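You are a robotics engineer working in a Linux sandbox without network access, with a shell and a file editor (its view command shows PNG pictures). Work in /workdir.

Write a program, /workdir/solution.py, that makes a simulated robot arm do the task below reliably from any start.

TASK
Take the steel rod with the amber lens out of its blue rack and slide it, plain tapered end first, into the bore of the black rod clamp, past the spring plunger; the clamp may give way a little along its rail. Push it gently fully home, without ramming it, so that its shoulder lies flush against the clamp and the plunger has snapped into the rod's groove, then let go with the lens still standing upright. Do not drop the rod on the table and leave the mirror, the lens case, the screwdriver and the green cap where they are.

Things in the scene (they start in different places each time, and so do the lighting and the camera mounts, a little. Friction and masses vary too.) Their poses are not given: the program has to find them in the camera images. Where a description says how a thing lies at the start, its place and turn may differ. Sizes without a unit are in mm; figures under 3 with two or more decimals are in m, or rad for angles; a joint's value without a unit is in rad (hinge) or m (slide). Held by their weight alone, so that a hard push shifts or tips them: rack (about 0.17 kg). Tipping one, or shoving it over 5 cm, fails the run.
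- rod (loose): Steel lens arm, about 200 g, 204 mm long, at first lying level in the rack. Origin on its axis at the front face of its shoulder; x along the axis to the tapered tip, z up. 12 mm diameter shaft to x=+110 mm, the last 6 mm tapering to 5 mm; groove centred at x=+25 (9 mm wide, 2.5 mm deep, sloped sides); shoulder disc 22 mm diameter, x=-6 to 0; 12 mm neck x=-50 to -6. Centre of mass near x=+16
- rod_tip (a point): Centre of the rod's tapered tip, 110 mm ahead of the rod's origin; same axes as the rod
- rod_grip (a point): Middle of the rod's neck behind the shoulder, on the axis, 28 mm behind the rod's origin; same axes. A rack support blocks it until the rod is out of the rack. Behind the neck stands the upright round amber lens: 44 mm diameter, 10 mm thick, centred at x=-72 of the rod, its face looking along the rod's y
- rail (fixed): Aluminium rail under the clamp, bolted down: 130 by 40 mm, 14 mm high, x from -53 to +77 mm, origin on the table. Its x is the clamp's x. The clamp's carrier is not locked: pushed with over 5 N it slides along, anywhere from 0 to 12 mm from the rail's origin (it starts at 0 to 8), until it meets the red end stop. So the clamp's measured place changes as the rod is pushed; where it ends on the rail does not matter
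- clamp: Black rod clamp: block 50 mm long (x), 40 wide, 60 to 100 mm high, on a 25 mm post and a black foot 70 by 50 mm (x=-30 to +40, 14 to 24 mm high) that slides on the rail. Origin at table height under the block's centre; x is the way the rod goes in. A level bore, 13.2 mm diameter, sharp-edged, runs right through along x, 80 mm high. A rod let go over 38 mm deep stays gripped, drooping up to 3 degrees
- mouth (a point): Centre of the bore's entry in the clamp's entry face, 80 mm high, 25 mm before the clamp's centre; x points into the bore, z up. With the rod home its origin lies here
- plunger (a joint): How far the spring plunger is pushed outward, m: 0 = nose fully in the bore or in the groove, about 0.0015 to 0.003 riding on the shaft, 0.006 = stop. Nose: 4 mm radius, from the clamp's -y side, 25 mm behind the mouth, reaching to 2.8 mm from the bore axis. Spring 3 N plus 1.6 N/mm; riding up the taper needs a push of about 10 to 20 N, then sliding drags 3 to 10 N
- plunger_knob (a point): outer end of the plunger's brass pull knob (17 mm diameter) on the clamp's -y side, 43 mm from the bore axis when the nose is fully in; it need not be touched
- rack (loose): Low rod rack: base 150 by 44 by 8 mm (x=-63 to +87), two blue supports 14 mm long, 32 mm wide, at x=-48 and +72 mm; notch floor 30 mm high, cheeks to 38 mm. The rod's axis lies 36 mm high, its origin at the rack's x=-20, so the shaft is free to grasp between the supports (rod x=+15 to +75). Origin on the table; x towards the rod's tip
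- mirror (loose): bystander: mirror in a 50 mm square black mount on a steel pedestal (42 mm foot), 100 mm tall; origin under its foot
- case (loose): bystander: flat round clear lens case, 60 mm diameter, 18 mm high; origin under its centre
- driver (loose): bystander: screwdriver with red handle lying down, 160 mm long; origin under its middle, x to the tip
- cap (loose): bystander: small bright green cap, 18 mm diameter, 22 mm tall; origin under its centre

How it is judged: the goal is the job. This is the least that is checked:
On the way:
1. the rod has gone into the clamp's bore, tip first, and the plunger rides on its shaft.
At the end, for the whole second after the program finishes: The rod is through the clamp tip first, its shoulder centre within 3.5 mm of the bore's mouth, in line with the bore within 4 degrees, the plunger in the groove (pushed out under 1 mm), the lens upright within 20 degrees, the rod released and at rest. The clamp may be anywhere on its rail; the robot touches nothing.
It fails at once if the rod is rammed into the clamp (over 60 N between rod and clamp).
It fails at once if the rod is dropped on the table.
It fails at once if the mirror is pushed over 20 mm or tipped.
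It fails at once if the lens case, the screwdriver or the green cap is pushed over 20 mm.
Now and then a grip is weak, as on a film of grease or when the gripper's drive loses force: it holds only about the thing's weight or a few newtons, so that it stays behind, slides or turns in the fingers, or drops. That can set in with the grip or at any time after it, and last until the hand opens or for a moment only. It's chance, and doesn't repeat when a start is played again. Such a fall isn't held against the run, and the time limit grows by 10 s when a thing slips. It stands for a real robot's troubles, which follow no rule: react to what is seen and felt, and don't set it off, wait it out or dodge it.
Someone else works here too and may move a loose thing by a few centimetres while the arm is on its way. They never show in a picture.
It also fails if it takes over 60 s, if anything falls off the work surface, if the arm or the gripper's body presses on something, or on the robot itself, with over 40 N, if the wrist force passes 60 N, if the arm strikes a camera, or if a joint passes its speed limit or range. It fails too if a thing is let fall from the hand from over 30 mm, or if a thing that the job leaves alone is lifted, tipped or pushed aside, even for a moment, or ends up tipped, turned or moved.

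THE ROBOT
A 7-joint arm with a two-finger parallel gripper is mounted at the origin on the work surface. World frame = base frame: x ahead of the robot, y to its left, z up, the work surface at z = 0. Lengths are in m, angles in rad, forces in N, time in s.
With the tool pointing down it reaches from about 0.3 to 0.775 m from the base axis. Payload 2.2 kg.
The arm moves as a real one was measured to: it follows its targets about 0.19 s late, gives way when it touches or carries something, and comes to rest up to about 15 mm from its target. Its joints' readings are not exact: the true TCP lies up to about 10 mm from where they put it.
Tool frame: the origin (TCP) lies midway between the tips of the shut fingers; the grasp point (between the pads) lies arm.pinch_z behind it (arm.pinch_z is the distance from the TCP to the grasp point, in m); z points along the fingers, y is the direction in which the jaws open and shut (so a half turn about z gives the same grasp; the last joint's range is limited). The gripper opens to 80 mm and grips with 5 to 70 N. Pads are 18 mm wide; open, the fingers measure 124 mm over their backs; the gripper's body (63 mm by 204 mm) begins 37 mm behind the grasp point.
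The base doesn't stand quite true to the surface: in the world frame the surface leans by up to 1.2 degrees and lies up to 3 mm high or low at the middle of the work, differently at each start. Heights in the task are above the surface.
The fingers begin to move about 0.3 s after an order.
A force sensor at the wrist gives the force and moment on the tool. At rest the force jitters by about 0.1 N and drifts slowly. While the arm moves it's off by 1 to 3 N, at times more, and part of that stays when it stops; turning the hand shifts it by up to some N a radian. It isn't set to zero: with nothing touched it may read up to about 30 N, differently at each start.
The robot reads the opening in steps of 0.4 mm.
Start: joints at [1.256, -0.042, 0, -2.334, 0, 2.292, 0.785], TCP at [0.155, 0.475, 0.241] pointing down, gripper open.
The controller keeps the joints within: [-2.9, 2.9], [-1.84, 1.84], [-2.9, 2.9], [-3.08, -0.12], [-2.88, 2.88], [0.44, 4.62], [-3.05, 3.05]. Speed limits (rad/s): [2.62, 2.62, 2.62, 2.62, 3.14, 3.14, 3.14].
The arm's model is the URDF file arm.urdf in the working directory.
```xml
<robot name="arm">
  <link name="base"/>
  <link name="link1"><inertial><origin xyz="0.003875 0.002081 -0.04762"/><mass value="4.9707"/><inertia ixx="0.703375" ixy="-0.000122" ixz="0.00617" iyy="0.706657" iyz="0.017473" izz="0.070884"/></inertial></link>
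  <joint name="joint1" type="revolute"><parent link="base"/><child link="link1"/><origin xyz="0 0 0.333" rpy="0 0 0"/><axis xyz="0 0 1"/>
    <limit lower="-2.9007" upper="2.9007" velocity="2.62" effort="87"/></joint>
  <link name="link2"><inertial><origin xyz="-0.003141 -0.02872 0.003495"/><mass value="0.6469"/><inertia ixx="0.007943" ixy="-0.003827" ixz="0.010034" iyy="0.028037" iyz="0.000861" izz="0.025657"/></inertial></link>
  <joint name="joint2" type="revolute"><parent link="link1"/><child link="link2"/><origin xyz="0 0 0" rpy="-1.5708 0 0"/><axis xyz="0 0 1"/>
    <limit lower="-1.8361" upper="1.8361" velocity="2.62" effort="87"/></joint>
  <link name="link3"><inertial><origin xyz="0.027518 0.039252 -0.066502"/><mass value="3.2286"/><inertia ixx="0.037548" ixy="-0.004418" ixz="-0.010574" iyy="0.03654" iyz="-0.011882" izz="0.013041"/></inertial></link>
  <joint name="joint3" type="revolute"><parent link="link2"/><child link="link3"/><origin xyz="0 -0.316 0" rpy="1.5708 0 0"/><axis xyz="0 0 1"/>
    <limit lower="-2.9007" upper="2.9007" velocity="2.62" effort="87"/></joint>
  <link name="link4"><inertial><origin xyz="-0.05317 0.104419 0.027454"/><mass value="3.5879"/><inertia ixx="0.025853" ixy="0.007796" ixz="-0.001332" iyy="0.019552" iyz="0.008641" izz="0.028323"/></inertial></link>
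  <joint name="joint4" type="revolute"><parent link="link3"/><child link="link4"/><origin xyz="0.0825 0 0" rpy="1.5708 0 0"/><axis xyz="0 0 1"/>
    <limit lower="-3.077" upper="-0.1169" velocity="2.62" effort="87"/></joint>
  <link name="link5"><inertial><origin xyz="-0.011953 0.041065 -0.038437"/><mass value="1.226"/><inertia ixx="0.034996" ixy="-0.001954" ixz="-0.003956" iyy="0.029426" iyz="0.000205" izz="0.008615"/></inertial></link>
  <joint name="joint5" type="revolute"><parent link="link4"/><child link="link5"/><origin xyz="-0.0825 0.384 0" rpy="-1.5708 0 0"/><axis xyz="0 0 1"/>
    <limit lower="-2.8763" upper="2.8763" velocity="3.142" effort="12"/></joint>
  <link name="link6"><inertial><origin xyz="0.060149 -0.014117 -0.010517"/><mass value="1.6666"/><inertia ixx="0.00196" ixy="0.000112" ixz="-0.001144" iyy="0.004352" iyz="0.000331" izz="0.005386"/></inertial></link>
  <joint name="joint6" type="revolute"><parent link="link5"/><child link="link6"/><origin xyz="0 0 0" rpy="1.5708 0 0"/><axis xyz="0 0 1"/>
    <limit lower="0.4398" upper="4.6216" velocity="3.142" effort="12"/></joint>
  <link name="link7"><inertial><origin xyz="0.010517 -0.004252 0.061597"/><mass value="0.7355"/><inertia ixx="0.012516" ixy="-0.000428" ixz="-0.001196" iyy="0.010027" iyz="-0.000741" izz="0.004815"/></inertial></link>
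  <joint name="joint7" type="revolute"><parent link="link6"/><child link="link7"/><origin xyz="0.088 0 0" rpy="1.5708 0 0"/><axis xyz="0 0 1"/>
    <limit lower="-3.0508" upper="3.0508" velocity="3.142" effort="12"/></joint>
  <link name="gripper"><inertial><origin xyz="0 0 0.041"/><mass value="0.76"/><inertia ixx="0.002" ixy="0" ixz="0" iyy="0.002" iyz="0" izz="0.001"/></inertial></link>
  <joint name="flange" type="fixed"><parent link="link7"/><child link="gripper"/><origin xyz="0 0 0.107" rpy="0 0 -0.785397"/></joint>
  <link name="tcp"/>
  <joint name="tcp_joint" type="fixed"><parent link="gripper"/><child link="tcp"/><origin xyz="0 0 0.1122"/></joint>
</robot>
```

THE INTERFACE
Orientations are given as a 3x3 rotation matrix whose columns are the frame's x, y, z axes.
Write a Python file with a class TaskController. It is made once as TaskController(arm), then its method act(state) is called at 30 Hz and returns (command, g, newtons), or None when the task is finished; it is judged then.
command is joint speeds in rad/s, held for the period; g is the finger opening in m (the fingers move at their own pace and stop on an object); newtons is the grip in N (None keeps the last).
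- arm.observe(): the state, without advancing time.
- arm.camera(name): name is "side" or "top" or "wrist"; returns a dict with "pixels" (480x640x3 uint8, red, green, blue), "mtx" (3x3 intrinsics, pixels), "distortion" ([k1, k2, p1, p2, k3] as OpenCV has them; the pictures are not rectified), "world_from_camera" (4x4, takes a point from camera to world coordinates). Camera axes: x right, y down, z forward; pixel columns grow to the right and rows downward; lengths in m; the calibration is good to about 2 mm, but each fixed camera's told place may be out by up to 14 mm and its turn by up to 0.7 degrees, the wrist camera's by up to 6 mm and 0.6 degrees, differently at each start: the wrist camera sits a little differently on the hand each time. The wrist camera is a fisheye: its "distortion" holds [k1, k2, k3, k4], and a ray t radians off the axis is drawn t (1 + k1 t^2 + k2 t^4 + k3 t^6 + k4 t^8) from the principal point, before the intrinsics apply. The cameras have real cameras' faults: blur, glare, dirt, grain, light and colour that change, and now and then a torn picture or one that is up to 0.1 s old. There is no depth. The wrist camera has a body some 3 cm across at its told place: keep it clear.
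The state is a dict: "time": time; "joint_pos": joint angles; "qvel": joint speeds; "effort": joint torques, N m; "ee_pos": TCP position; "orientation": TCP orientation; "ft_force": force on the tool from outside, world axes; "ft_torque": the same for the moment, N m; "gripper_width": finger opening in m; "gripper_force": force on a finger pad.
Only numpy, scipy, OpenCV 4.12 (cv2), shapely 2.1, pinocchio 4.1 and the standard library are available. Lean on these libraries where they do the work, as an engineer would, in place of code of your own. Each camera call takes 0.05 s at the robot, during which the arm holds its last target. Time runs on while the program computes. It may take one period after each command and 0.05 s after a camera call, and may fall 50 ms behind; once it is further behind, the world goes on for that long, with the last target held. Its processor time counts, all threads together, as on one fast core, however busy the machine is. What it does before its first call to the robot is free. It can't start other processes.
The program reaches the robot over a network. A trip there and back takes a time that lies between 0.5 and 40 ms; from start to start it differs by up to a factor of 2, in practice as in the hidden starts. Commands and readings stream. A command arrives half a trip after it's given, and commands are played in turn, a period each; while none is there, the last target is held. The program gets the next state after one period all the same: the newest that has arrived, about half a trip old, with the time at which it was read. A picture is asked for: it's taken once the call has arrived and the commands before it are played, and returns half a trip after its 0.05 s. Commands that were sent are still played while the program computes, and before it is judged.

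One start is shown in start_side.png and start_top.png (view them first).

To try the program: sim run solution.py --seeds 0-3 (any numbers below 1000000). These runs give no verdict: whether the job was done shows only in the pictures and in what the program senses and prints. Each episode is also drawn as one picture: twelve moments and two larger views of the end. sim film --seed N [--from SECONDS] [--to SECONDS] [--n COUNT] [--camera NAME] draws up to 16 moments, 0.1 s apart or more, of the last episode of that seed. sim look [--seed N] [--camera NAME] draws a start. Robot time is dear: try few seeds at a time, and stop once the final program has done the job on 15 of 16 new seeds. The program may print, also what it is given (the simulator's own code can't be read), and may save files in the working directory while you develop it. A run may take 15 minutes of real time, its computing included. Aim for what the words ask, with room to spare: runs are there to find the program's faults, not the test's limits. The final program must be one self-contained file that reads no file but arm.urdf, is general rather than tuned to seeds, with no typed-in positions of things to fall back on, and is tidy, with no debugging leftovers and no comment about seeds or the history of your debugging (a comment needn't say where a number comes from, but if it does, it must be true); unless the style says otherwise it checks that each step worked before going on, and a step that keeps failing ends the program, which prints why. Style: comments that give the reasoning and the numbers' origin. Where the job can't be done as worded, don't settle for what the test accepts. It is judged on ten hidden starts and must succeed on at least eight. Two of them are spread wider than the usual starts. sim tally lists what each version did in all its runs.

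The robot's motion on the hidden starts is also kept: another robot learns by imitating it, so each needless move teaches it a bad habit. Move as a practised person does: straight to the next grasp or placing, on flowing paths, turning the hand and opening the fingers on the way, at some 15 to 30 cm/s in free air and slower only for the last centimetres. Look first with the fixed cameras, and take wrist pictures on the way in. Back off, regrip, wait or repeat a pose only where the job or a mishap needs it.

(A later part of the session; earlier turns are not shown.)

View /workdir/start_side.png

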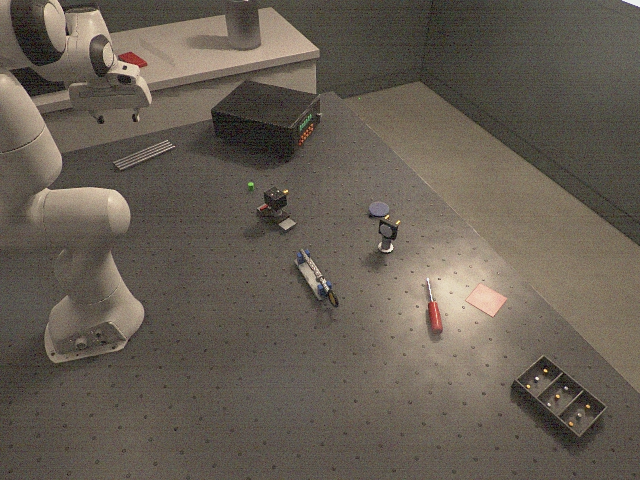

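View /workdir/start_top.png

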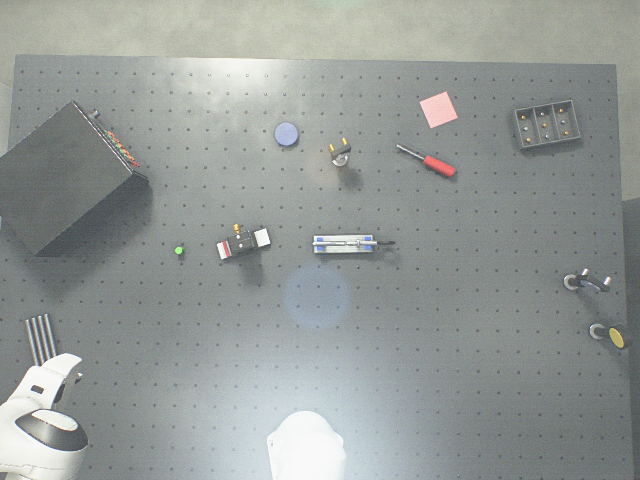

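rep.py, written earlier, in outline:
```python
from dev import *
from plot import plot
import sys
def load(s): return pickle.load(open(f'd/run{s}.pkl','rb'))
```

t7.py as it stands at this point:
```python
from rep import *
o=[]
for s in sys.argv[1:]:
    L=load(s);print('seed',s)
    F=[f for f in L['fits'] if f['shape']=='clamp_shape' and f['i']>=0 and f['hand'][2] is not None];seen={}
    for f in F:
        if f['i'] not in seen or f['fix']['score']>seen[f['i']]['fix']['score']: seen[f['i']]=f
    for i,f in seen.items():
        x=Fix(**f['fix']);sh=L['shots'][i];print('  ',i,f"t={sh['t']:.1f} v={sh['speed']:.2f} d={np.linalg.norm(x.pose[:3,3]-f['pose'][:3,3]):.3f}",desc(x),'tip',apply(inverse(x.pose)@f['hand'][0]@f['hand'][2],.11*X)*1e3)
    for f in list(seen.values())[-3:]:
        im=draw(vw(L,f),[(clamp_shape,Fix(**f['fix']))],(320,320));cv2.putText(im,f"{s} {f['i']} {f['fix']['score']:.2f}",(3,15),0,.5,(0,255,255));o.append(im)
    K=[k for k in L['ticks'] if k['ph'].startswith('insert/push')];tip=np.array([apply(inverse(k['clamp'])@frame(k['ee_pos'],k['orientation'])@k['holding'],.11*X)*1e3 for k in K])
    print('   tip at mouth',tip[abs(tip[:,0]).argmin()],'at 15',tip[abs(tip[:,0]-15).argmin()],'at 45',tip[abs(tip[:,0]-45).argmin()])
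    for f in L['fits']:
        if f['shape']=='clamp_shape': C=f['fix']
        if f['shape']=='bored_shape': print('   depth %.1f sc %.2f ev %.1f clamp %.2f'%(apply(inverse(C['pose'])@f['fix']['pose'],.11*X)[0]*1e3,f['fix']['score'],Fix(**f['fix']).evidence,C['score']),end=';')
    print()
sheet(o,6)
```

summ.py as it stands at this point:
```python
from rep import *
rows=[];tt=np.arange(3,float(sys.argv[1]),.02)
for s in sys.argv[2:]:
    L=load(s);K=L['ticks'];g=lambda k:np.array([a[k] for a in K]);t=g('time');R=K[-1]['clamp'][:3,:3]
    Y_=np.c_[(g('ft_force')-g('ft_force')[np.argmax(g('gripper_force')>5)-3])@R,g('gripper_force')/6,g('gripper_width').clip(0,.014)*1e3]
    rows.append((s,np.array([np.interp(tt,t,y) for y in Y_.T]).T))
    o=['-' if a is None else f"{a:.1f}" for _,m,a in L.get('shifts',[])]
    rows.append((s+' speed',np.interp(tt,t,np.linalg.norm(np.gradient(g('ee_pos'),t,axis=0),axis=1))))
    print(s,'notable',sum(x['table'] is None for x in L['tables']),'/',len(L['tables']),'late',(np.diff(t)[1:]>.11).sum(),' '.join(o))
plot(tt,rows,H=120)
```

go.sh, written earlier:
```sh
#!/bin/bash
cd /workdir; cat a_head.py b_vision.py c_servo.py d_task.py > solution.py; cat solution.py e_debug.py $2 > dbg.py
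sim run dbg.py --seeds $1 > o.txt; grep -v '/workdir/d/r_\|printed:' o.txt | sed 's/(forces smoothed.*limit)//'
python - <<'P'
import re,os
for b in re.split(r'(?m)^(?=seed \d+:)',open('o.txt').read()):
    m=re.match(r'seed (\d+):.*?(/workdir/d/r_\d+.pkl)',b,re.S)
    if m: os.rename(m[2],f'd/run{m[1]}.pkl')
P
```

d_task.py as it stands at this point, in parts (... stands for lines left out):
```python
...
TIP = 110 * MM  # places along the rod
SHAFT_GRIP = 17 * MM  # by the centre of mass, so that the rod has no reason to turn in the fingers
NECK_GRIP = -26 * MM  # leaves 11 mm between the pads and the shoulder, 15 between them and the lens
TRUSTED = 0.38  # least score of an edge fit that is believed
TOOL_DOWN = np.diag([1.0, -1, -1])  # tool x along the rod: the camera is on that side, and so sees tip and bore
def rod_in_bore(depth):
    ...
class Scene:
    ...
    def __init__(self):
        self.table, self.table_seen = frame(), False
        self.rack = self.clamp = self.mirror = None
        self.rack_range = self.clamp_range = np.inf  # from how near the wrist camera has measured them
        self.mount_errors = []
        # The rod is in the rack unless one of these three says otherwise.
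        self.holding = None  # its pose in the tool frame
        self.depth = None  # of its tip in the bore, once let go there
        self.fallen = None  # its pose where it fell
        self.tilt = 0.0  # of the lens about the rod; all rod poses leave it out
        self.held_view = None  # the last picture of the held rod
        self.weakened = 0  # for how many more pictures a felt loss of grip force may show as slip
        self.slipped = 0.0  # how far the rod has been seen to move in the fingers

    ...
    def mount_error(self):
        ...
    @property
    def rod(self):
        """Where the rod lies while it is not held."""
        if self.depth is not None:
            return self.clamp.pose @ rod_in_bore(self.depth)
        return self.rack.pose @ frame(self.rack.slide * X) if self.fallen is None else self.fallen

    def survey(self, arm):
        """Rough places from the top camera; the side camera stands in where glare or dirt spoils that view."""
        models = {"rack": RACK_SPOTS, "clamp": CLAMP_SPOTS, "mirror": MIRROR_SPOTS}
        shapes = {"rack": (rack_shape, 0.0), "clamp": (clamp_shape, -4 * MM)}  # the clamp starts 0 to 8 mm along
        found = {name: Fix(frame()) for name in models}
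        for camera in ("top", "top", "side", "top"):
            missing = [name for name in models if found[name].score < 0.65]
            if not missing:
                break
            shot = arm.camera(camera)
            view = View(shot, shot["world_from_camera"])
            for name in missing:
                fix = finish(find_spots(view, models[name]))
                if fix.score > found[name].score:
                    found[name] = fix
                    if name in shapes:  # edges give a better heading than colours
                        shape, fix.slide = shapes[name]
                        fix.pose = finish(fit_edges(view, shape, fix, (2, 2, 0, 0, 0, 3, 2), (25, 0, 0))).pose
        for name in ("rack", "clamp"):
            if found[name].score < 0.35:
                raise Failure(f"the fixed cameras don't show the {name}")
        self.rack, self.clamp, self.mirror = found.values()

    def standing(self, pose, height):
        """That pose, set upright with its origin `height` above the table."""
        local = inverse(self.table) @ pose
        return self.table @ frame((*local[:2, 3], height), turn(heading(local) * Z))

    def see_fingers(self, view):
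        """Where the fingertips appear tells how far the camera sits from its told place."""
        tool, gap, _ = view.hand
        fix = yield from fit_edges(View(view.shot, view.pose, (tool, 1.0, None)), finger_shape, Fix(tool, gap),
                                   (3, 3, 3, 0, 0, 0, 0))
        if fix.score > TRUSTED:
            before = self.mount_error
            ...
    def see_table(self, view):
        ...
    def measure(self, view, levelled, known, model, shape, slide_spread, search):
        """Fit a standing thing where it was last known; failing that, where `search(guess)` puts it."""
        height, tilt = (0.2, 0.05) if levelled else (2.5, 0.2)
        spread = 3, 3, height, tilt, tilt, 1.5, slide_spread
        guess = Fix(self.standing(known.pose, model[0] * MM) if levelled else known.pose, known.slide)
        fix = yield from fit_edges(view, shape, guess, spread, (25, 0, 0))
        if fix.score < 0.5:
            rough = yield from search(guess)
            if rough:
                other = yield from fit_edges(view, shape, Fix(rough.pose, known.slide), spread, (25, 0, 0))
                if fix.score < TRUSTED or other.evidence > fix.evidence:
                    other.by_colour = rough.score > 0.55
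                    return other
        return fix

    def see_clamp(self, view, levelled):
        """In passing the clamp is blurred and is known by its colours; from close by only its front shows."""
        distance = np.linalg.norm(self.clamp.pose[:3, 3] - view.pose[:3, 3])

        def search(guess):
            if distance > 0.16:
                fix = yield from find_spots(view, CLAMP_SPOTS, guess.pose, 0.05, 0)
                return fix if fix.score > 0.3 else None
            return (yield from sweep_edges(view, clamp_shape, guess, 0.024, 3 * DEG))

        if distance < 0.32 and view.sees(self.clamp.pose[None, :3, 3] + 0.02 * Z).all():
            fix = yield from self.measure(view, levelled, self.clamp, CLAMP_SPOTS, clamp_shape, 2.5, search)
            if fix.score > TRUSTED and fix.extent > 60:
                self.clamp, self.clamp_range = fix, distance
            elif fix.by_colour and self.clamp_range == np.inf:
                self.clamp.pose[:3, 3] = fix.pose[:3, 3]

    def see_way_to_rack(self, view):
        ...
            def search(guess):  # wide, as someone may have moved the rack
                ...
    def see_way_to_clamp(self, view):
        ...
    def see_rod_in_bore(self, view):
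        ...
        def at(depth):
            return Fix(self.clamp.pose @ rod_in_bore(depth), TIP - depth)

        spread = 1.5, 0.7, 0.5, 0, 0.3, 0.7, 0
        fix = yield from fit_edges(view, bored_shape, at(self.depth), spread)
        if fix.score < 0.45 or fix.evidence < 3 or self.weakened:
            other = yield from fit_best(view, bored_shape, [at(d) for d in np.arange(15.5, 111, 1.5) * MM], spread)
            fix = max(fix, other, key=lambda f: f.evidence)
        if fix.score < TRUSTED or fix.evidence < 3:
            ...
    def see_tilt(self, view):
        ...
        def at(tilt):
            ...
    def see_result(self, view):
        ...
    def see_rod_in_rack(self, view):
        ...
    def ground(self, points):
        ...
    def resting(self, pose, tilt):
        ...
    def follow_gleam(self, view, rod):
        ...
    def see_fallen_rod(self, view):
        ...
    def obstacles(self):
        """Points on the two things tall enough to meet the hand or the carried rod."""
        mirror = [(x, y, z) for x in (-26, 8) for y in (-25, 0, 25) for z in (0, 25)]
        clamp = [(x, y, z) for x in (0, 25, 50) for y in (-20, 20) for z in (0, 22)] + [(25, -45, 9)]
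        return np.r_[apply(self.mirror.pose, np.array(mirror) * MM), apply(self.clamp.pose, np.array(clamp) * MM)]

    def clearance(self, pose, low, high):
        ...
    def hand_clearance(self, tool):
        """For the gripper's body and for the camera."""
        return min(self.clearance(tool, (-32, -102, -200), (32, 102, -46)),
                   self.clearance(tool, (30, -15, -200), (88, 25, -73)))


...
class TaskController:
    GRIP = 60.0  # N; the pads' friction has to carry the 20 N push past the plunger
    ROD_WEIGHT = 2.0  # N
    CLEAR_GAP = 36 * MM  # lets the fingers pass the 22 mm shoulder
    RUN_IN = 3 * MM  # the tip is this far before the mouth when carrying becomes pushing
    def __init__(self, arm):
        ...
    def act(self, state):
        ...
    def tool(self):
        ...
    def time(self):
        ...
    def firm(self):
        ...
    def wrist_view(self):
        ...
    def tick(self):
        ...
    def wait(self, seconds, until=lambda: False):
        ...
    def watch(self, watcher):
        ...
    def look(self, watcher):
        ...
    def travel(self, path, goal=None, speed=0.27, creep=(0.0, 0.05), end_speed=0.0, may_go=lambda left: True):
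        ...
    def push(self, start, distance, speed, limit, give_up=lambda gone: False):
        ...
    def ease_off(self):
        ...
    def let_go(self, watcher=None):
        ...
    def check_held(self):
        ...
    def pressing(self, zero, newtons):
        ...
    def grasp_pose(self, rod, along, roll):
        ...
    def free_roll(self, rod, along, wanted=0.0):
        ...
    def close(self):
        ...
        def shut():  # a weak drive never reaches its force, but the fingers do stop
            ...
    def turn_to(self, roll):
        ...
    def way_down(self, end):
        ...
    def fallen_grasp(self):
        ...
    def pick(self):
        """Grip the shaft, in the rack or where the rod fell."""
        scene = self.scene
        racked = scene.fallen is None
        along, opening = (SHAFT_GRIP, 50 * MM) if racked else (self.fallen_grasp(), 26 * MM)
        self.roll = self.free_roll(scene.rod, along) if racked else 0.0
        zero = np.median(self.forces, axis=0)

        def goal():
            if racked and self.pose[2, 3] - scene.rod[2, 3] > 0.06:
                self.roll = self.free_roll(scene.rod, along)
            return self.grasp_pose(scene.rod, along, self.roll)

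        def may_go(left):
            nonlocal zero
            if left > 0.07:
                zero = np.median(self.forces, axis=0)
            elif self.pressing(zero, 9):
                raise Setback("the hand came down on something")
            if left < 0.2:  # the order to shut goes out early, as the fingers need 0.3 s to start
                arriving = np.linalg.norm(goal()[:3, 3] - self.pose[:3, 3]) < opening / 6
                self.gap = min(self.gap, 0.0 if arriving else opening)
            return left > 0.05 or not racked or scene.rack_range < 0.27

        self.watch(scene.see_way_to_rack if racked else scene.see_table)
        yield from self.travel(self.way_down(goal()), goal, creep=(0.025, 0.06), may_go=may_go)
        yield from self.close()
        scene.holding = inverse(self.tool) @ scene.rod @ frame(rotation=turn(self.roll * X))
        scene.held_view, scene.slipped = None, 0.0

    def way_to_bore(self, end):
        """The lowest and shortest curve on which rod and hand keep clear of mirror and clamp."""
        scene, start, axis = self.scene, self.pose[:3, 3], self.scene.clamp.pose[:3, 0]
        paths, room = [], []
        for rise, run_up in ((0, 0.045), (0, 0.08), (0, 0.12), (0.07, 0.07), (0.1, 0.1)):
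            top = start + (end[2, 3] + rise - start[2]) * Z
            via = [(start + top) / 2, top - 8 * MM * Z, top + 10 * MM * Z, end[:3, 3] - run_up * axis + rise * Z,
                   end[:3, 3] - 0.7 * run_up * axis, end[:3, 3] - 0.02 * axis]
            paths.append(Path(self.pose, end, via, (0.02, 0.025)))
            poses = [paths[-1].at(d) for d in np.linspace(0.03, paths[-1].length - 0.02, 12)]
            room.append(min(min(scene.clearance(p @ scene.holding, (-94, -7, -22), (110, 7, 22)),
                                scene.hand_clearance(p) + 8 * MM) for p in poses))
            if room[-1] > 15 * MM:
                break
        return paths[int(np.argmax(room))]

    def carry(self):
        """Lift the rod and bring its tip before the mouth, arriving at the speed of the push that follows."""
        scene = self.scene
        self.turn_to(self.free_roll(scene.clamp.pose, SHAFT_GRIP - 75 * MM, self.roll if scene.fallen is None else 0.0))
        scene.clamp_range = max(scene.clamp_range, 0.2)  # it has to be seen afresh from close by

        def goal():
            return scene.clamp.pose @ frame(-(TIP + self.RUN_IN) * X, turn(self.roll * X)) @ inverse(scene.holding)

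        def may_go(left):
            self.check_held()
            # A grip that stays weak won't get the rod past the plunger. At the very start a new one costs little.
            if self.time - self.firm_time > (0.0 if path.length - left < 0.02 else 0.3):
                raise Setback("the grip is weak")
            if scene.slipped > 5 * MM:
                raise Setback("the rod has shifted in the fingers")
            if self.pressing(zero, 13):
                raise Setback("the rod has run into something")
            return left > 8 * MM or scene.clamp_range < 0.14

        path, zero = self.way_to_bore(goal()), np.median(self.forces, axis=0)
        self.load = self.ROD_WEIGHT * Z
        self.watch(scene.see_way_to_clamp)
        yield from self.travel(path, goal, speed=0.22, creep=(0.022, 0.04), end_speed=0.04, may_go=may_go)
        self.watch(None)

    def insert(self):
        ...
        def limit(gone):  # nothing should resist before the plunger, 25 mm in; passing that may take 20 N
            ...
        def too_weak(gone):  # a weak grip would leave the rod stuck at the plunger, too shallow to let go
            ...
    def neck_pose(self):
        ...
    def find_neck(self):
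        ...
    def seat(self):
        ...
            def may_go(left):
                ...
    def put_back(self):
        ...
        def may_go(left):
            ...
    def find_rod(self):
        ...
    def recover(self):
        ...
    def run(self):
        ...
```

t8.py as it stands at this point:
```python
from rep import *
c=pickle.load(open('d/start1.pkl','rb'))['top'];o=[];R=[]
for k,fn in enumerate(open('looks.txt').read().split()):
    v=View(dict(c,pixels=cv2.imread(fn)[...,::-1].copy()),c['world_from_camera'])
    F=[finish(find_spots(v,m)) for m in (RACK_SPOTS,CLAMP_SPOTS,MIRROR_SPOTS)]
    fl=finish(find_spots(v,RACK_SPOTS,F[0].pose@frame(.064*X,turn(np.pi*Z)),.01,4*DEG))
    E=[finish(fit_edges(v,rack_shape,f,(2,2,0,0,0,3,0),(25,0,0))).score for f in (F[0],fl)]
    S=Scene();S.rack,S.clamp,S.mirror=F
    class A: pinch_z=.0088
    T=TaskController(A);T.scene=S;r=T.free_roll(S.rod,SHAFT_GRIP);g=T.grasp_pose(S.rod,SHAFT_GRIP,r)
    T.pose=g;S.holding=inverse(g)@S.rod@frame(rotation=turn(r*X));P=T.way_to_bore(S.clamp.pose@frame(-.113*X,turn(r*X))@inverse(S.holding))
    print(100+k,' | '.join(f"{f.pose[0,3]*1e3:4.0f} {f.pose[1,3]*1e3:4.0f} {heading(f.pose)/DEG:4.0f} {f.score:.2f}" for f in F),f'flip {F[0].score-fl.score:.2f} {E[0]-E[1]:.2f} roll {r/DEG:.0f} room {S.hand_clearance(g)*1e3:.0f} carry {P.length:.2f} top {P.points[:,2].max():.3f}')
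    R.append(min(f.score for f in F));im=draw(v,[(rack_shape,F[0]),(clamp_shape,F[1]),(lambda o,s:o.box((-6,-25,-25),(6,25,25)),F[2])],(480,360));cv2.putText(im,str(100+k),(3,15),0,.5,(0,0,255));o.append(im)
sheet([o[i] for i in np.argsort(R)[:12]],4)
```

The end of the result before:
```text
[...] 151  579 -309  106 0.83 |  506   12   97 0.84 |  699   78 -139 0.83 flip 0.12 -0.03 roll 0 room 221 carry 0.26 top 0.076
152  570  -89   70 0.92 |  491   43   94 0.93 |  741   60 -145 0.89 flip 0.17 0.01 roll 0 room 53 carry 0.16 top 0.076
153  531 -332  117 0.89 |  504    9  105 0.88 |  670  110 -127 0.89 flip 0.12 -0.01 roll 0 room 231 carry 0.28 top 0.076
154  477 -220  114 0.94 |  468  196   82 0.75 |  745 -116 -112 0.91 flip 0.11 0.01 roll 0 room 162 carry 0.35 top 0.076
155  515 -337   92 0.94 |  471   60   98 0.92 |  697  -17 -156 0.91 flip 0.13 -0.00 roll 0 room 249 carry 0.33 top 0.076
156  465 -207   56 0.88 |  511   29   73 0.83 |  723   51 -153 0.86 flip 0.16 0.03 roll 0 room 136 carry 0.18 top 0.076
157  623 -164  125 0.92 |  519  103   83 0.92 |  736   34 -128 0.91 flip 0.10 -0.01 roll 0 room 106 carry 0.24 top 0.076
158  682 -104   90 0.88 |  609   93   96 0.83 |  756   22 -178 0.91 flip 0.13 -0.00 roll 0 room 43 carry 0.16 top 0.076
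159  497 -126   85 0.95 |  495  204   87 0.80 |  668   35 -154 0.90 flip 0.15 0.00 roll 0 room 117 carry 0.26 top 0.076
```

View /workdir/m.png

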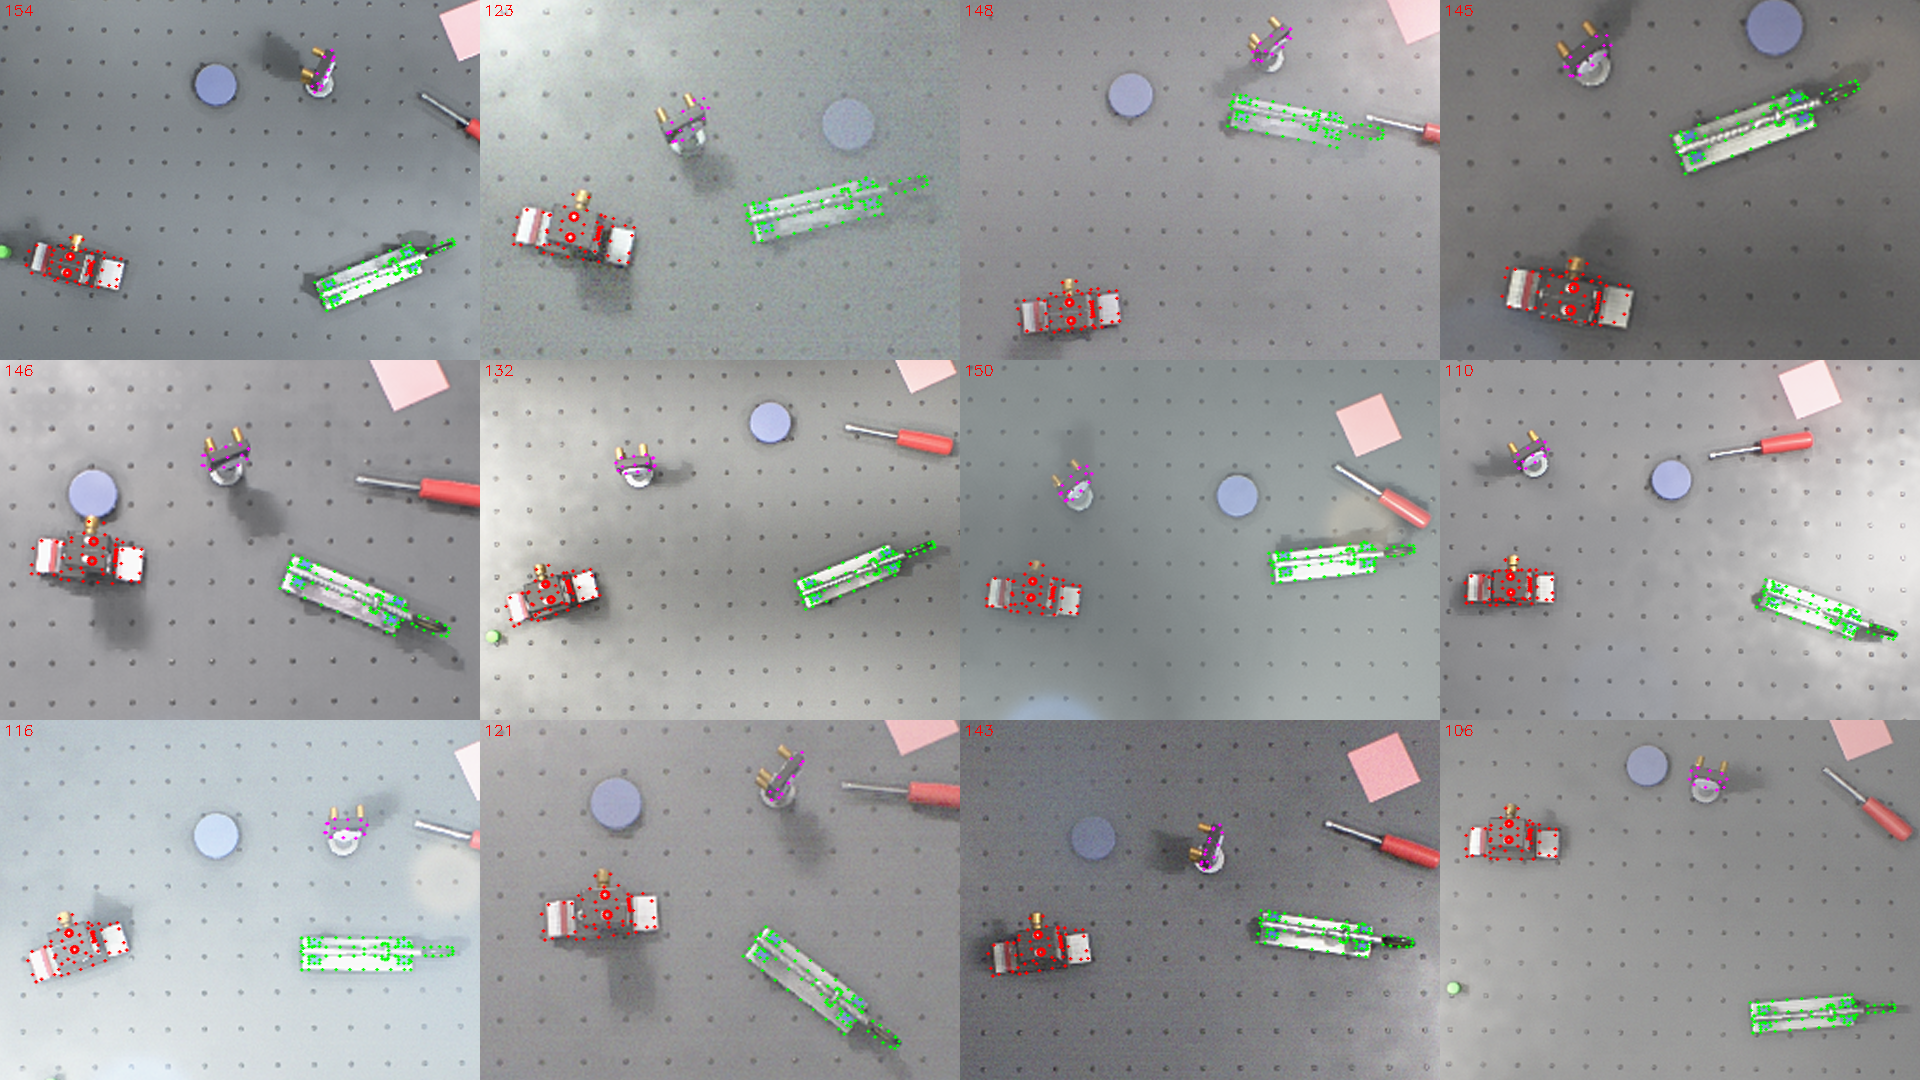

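```bash
cd /workdir; python - <<'E'
s=open('d_task.py').read()
def rep(a,b):
    global s
    assert s.count(a)==1,(s.count(a),a)
    s=s.replace(a,b)
a=s.index("    def survey");b=s.index("    def standing")
s=s[:a]+'''    def survey(self, arm):
        """Rough places from the top camera; the side camera stands in where glare or dirt spoils that view."""
        self.clamp = self.rack = self.mirror = Fix(frame())

        def better(old, new, shape, slide):  # edges give a better heading than colours
            if new.score <= old.score:
                return old
            fitted = finish(fit_edges(view, shape, Fix(new.pose, slide), (2, 2, 0, 0, 0, 3, 2), (25, 0, 0)))
            return Fix(fitted.pose, slide, new.score)

        for camera in ("top", "top", "side", "top"):
            shot = arm.camera(camera)
            view = View(shot, shot["world_from_camera"])
            # The clamp starts 0 to 8 mm along its rail.
            self.clamp = better(self.clamp, finish(find_spots(view, CLAMP_SPOTS)), clamp_shape, -4 * MM)
            rack = finish(find_spots(view, RACK_SPOTS))
            if rack.pose[:3, 0] @ self.clamp.pose[:3, 0] < 0:
                # Only the dark lens tells the rack's ends apart, and a shadow can mimic it. Unless the
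                # picture is clear, take the reading that needs the smaller turn on the way to the bore.
                reverse = finish(find_spots(view, RACK_SPOTS, rack.pose @ frame(64 * MM * X, turn(np.pi * Z)), 0.01, 4 * DEG))
                rack = reverse if reverse.score > rack.score - 0.09 else rack
            self.rack = better(self.rack, rack, rack_shape, 0.0)
            self.mirror = max(self.mirror, finish(find_spots(view, MIRROR_SPOTS)), key=lambda fix: fix.score)
            if min(self.clamp.score, self.rack.score, self.mirror.score) > 0.6:
                return
        for name, fix in (("rack", self.rack), ("clamp", self.clamp)):
            if fix.score < 0.35:
                raise Failure(f"the fixed cameras don't show the {name}")

'''+s[b:]
rep("if fix.score < 0.5:\n            rough","if fix.score < 0.45:\n            rough")
rep('''        if distance < 0.32 and view.sees(self.clamp.pose[None, :3, 3] + 0.02 * Z).all():
''','''        if distance < 0.32 and view.sees(apply(self.clamp.pose, np.array([(0, 15, 0), (0, -15, 0), (0, 0, 20)]) * MM)).any():
''')
rep('''            if fix.score > TRUSTED and fix.extent > 60:
                self.clamp, self.clamp_range = fix, distance
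''','''            # In a dark picture few of the black clamp's edges show. Each try from close by lowers the bar
            # a little; the push is force-limited, so a wrong fit costs only a new attempt.
            bar = max(0.36 - 0.02 * self.clamp_tries, 0.24)
            self.clamp_tries += view.speed < 0.02
            if fix.score > bar and fix.extent > 60:
                self.clamp, self.clamp_range, self.clamp_tries = fix, distance, 0
''')
rep("        self.mount_errors = []\n","        self.clamp_tries = 0  # sharp pictures in a row that gave no fix of the clamp\n        self.mount_errors = []  # measurements of the wrist camera's offset from its told place\n")
rep("return left > 8 * MM or scene.clamp_range < 0.14","return left > 12 * MM or scene.clamp_range < 0.14")
rep("creep=(0.022, 0.04), end_speed","creep=(0.026, 0.04), end_speed")
rep("for y in (-25, 0, 25) for z in (0, 25)]","for y in (-25, 0, 25) for z in (-25, 0, 25)]")
rep('''        """For the gripper's body and for the camera."""
        return min(self.clearance(tool, (-32, -102, -200), (32, 102, -46)),
''','''        """For the gripper's body, the backs of the fingers when 36 mm apart, and the camera."""
        return min(self.clearance(tool, (-32, -102, -200), (32, 102, -46)),
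                   self.clearance(tool, (-11, -41, -46), (11, 41, -25)),
''')
rep("along, opening = (SHAFT_GRIP, 50 * MM) if racked else (self.fallen_grasp(), 26 * MM)","along = SHAFT_GRIP if racked else self.fallen_grasp()")
rep('''                arriving = np''','''                opening = 26 * MM if not racked else self.CLEAR_GAP if abs(self.roll) > DEG else 46 * MM
                arriving = np''')
rep("paths[-1].length - 0.02, 12)","paths[-1].length - 0.02, 20)")
rep('''            fix = max(fix, other, key=lambda f: f.evidence)
        if fix.score < TRUSTED or fix.evidence < 3:''','''            if other.evidence > max(fix.evidence + 1.5, 4.5):  # the rail's end and its stop can mimic a tip
                fix = other
        if fix.score < 0.35 or fix.evidence < 2:''')
open('d_task.py','w').write(s)
E
python - <<'E'
from rep import *
c=pickle.load(open('d/start1.pkl','rb'))['top'];fn=open('looks.txt').read().split()
for k in (26,41,48,1,4):
    class A:
        pinch_z=.0088
        camera=lambda n: dict(c,pixels=cv2.imread(fn[k])[...,::-1].copy())
    T=TaskController(A);S=T.scene;S.survey(A);r=T.free_roll(S.rod,SHAFT_GRIP);g=T.grasp_pose(S.rod,SHAFT_GRIP,r);T.pose=g;S.holding=inverse(g)@S.rod@frame(rotation=turn(r*X))
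    t=time.process_time();P=T.way_to_bore(S.clamp.pose@frame(-.113*X,turn(r*X))@inverse(S.holding));print(k,r/DEG,P.length,P.points[:,2].max(),time.process_time()-t,desc(S.mirror))
    print(np.array([(S.clearance(P.at(d)@S.holding,(-94,-7,-22),(110,7,22)),S.hand_clearance(P.at(d))) for d in np.linspace(0,P.length-.02,18)]).T.round(3)*1e3)
E
./go.sh 141; ./go.sh 148;./go.sh 126; python t7.py 141 148 126; python summ.py 22 141 148 126
```

View /workdir/p.png

```text
26 0.0 0.5079886680985001 0.07584061145424327 0.041362487999999864 p=[688.78 -80.89  75.  ] yaw=-168.8 n=[0. 0.] sl=0.0 sc=0.90/0
[[220. 220. 209. 191. 176. 161. 148. 137. 123. 108.  91.  70.  49.  29.   9.  25.  49.  26.]
 [185. 185. 169. 141. 114.  88.  66.  50.  36.  25.  20.  24.  42.  64.  84.  86.  68.  50.]]
41 -25.0 0.3396153484690008 0.07675879514128416 0.009039814999999951 p=[ 695.09 -130.87   75.  ] yaw=176.3 n=[0. 0.] sl=0.0 sc=0.96/0
[[ 57.  50.  49.  57.  68.  79.  92. 106. 120. 123. 108.  94.  82.  70.  61.  51.  42.  24.]
 [ 11.  24.  41.  48.  55.  63.  69.  75.  85.  96. 108. 102.  92.  84.  74.  65.  57.  45.]]
48 -25.0 0.34971719631708764 0.07675879514128414 0.006807331999999278 p=[ 756.52 -134.11   75.  ] yaw=-145.5 n=[0. 0.] sl=0.0 sc=0.90/0
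[[ 50.  42.  42.  58.  76.  95. 114. 133. 151. 151. 132. 113.  96.  80.  67.  55.  43.  24.]
 [ 18.  33.  48.  60.  65.  71.  81.  94. 108. 123. 127. 112.  99.  89.  79.  67.  58.  45.]]
1 -17.5 0.2107194807715348 0.07629418533691062 0.008114658000000219 p=[747.98  20.59  75.  ] yaw=-152.0 n=[0. 0.] sl=0.0 sc=0.92/0
[[ 95.  91.  89.  88.  89.  93.  98. 101.  93.  85.  78.  71.  64.  58.  51.  45.  35.  24.]
 [ 17.  21.  29.  39.  49.  55.  59.  63.  66.  69.  73.  78.  82.  74.  68.  61.  53.  46.]]
4 -2.5 0.28781096168455855 0.07584993888274107 0.007837976000000246 p=[ 735.22 -161.25   75.  ] yaw=-179.0 n=[0. 0.] sl=0.0 sc=0.91/0
[[106. 105. 104. 106. 110. 115. 120. 125. 131. 137. 123. 109.  95.  81.  67.  54.  41.  26.]
 [ 16.  16.  17.  27.  33.  36.  39.  42.  46.  51.  57.  63.  70.  78.  84.  72.  60.  49.]]
seed 141: ran (32.35 s, 3.0 s of it while the program computed)
  peaks : {'wrist_N': 55.73, 'joint_speed': 0.73}
    0.0:pick 5.6:carry 9.0:insert 10.1:find_neck 10.9:seat At 12.1 s the fingers did not shut on the rod.
    12.1:recover/let_go 12.6:recover/find_rod 13.8:pick 16.6:carry 18.5:insert 20.9:seat At 24.9 s the fingers did not shut on the rod.
    24.9:recover/let_go 25.4:seat At 26.1 s the fingers did not shut on the rod.
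    26.1:recover/let_go 26.6:seat At 27.3 s the fingers did not shut on the rod.
    27.3:recover/let_go 27.8:seat At 28.5 s the fingers did not shut on the rod.
    28.5:recover/let_go 29.0:seat At 29.7 s the fingers did not shut on the rod.
    29.7:recover/let_go 30.2:seat Giving up: too many setbacks, the last being that the fingers did not shut on the rod.
    30.9: 
seed 141 drawn, picture: /workdir/pics/film_47_141.png
1 run
seed 148: ran (15.57 s, 0.76 s of it while the program computed)
  peaks : {'wrist_N': 15.38, 'joint_speed': 0.63}
    0.0:pick 5.3:carry 7.9:insert 10.3:seat The rod is home (seen): shoulder 0.0 mm from the clamp, lens 2 degrees from upright.
    14.0: 
seed 148 drawn, picture: /workdir/pics/film_48_148.png
1 run
seed 126: ran (16.91 s, 0.45 s of it while the program computed)
  peaks : {'wrist_N': 14.69, 'joint_speed': 0.3}
    0.0:pick 5.0:carry 8.8:insert 11.2:seat The rod is home (seen): shoulder 0.0 mm from the clamp, lens 1 degrees from upright.
    15.2: 
seed 126 drawn, picture: /workdir/pics/film_49_126.png
1 run
seed 141
   24 t=7.4 v=0.14 d=0.157 p=[448.39  75.82  85.4 ] yaw=82.3 n=[-0.03  0.57] sl=-5.9 sc=0.22/117 tip [-101.06  -82.78   21.53]
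   25 t=7.7 v=0.15 d=0.168 p=[449.1   74.97  85.55] yaw=75.8 n=[0.09 0.52] sl=-3.6 sc=0.27/203 tip [ -73.02 -113.42   52.67]
   26 t=7.9 v=0.15 d=0.141 p=[448.01  78.9   86.19] yaw=76.6 n=[0.03 0.51] sl=-6.1 sc=0.24/248 tip [-25.64 -96.94  51.26]
   27 t=8.2 v=0.08 d=0.119 p=[449.41  78.51  86.82] yaw=78.5 n=[0.03 0.53] sl=-4.8 sc=0.33/267 tip [  7.57 -73.13  43.83]
   28 t=8.5 v=0.06 d=0.111 p=[449.79  78.49  87.03] yaw=77.9 n=[0.03 0.55] sl=-4.3 sc=0.42/263 tip [ 22.54 -59.56  39.1 ]
   29 t=8.8 v=0.05 d=0.105 p=[450.51  78.53  87.51] yaw=77.5 n=[-0.01  0.52] sl=-4.2 sc=0.41/245 tip [ 37.56 -43.42  34.18]
   45 t=17.2 v=0.20 d=0.104 p=[448.16  87.88  87.85] yaw=78.1 n=[-0.41  0.06] sl=-12.9 sc=0.33/273 tip [ 13.57 -76.46 -17.9 ]
   46 t=17.5 v=0.20 d=0.096 p=[450.16  85.98  87.46] yaw=77.4 n=[-0.47  0.05] sl=-12.9 sc=0.24/145 tip [-15.71 -36.32  -3.31]
   47 t=17.8 v=0.06 d=0.097 p=[454.54  87.11  87.38] yaw=78.2 n=[-0.51  0.06] sl=-12.4 sc=0.46/78 tip [-38.28  -2.66  -3.89]
   48 t=18.1 v=0.05 d=0.093 p=[453.43  88.79  87.5 ] yaw=78.3 n=[-0.54  0.11] sl=-13.9 sc=0.41/100 tip [-25.69   0.36  -0.03]
   49 t=18.4 v=0.04 d=0.088 p=[453.69  88.29  87.69] yaw=78.4 n=[-0.55  0.11] sl=-13.5 sc=0.37/120 tip [-12.02   0.1    1.03]
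   tip at mouth [0.2  0.23 0.29] at 15 [14.61 -0.32  0.07] at 45 [ 45.06 -36.87  34.15]
   depth 82.3 sc 0.20 ev -0.7 clamp 0.32;   depth 57.9 sc 0.49 ev 3.9 clamp 0.32;   depth 56.2 sc 0.00 ev -0.0 clamp 0.32;   depth 58.0 sc 0.51 ev 4.3 clamp 0.32;   depth 63.2 sc 0.12 ev -1.9 clamp 0.32;   depth 79.4 sc 0.18 ev -1.7 clamp 0.58;   depth 75.5 sc 0.40 ev 3.0 clamp 0.58;   depth 60.7 sc 0.45 ev 4.4 clamp 0.58;   depth 71.0 sc 0.34 ev 1.8 clamp 0.58;   depth 66.1 sc 0.42 ev 4.0 clamp 0.58;   depth 30.8 sc 0.15 ev -3.6 clamp 0.37;   depth 104.8 sc 0.24 ev -0.4 clamp 0.37;   depth 74.5 sc 0.15 ev -3.5 clamp 0.37;   depth 74.9 sc 0.18 ev -2.5 clamp 0.37;   depth 61.9 sc 0.18 ev -2.4 clamp 0.37;   depth 75.9 sc 0.48 ev 3.0 clamp 0.54;   depth 70.3 sc 0.36 ev 1.4 clamp 0.54;   depth 71.2 sc 0.42 ev 2.1 clamp 0.54;   depth 76.1 sc 0.59 ev 4.4 clamp 0.54;   depth 76.2 sc 0.63 ev 6.4 clamp 0.54;   depth 72.7 sc 0.20 ev -2.6 clamp 0.32;   depth 56.6 sc 0.40 ev 1.1 clamp 0.32;   depth 52.1 sc 0.42 ev 1.3 clamp 0.32;   depth 99.4 sc 0.30 ev 1.9 clamp 0.32;   depth 99.3 sc 0.29 ev 1.4 clamp 0.32;   depth 75.1 sc 0.27 ev 0.8 clamp 0.32;   depth 53.4 sc 0.29 ev 0.3 clamp 0.32;   depth 51.9 sc 0.23 ev -0.1 clamp 0.32;   depth 50.4 sc 0.18 ev -0.5 clamp 0.32;   depth 99.0 sc 0.32 ev 2.5 clamp 0.32;   depth 65.1 sc 0.24 ev -0.4 clamp 0.29;   depth 46.5 sc 0.17 ev -0.6 clamp 0.29;   depth 45.0 sc 0.14 ev -0.8 clamp 0.29;   depth 43.5 sc 0.11 ev -1.1 clamp 0.29;   depth 92.1 sc 0.34 ev 3.1 clamp 0.29;   depth 72.0 sc 0.24 ev -0.8 clamp 0.32;   depth 53.0 sc 0.10 ev -1.1 clamp 0.32;   depth 51.5 sc 0.55 ev 2.3 clamp 0.32;   depth 50.0 sc 0.65 ev 3.0 clamp 0.32;   depth 98.6 sc 0.32 ev 2.4 clamp 0.32;   depth 70.2 sc 0.23 ev -1.1 clamp 0.30;   depth 48.7 sc 0.46 ev 1.6 clamp 0.30;   depth 47.2 sc 0.46 ev 1.6 clamp 0.30;   depth 94.4 sc 0.26 ev 0.4 clamp 0.30;   depth 45.7 sc 0.53 ev 2.1 clamp 0.30;
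seed 148
   21 t=6.2 v=0.23 d=0.256 p=[415.2  103.05  87.02] yaw=98.1 n=[-0.59 -0.89] sl=-2.4 sc=0.27/78 tip [-161.34 -173.28    3.76]
   25 t=7.4 v=0.06 d=0.104 p=[418.38 111.21  88.26] yaw=95.6 n=[-0.42 -0.96] sl=-7.0 sc=0.45/65 tip [-33.71   3.33   1.55]
   26 t=7.7 v=0.04 d=0.096 p=[418.37 110.5   88.22] yaw=95.4 n=[-0.42 -0.99] sl=-5.0 sc=0.43/93 tip [-18.71   1.71   1.41]
   tip at mouth [-0.2   2.13  0.8 ] at 15 [15.36  0.54  0.48] at 45 [44.59  0.81 -0.45]
   depth 79.1 sc 0.53 ev 4.7 clamp 0.56;   depth 110.6 sc 0.65 ev 9.9 clamp 0.65;
seed 126
   28 t=7.9 v=0.15 d=0.121 p=[599.64 231.07  81.85] yaw=109.7 n=[-1.    0.93] sl=-1.8 sc=0.57/80 tip [-44.04   2.12  17.1 ]
   29 t=8.2 v=0.03 d=0.097 p=[599.65 230.27  82.15] yaw=110.3 n=[-1.01  0.73] sl=-1.1 sc=0.47/94 tip [-22.76  -0.38   2.02]
   30 t=8.4 v=0.03 d=0.092 p=[600.32 229.89  82.41] yaw=111.1 n=[-1.01  0.63] sl=-0.9 sc=0.39/102 tip [-15.89   0.33  -0.06]
   31 t=8.7 v=0.04 d=0.086 p=[600.74 229.73  82.46] yaw=110.3 n=[-1.01  0.6 ] sl=-0.4 sc=0.35/110 tip [-4.88  0.64 -1.32]
   tip at mouth [ 0.36  0.44 -1.03] at 15 [15.6  -0.54 -1.57] at 45 [45.4  -0.6  -1.21]
   depth 76.2 sc 0.89 ev 10.8 clamp 0.55;   depth 110.3 sc 0.61 ev 8.2 clamp 0.70;
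141 notable 3 / 56 late 11 0.2 0.0 0.2 0.2 0.3 1.1 0.2 0.1 0.2 0.1 0.1 1.0 0.2 0.0 0.0 0.0 0.0
148 notable 0 / 30 late 0 0.4 0.2 0.2 0.1 0.1 0.3 0.0 0.0 0.0
126 notable 0 / 34 late 0 0.4 0.0 0.3 0.0 0.2 0.1 0.1 0.3 0.1 0.6 0.0 0.0 0.0
```

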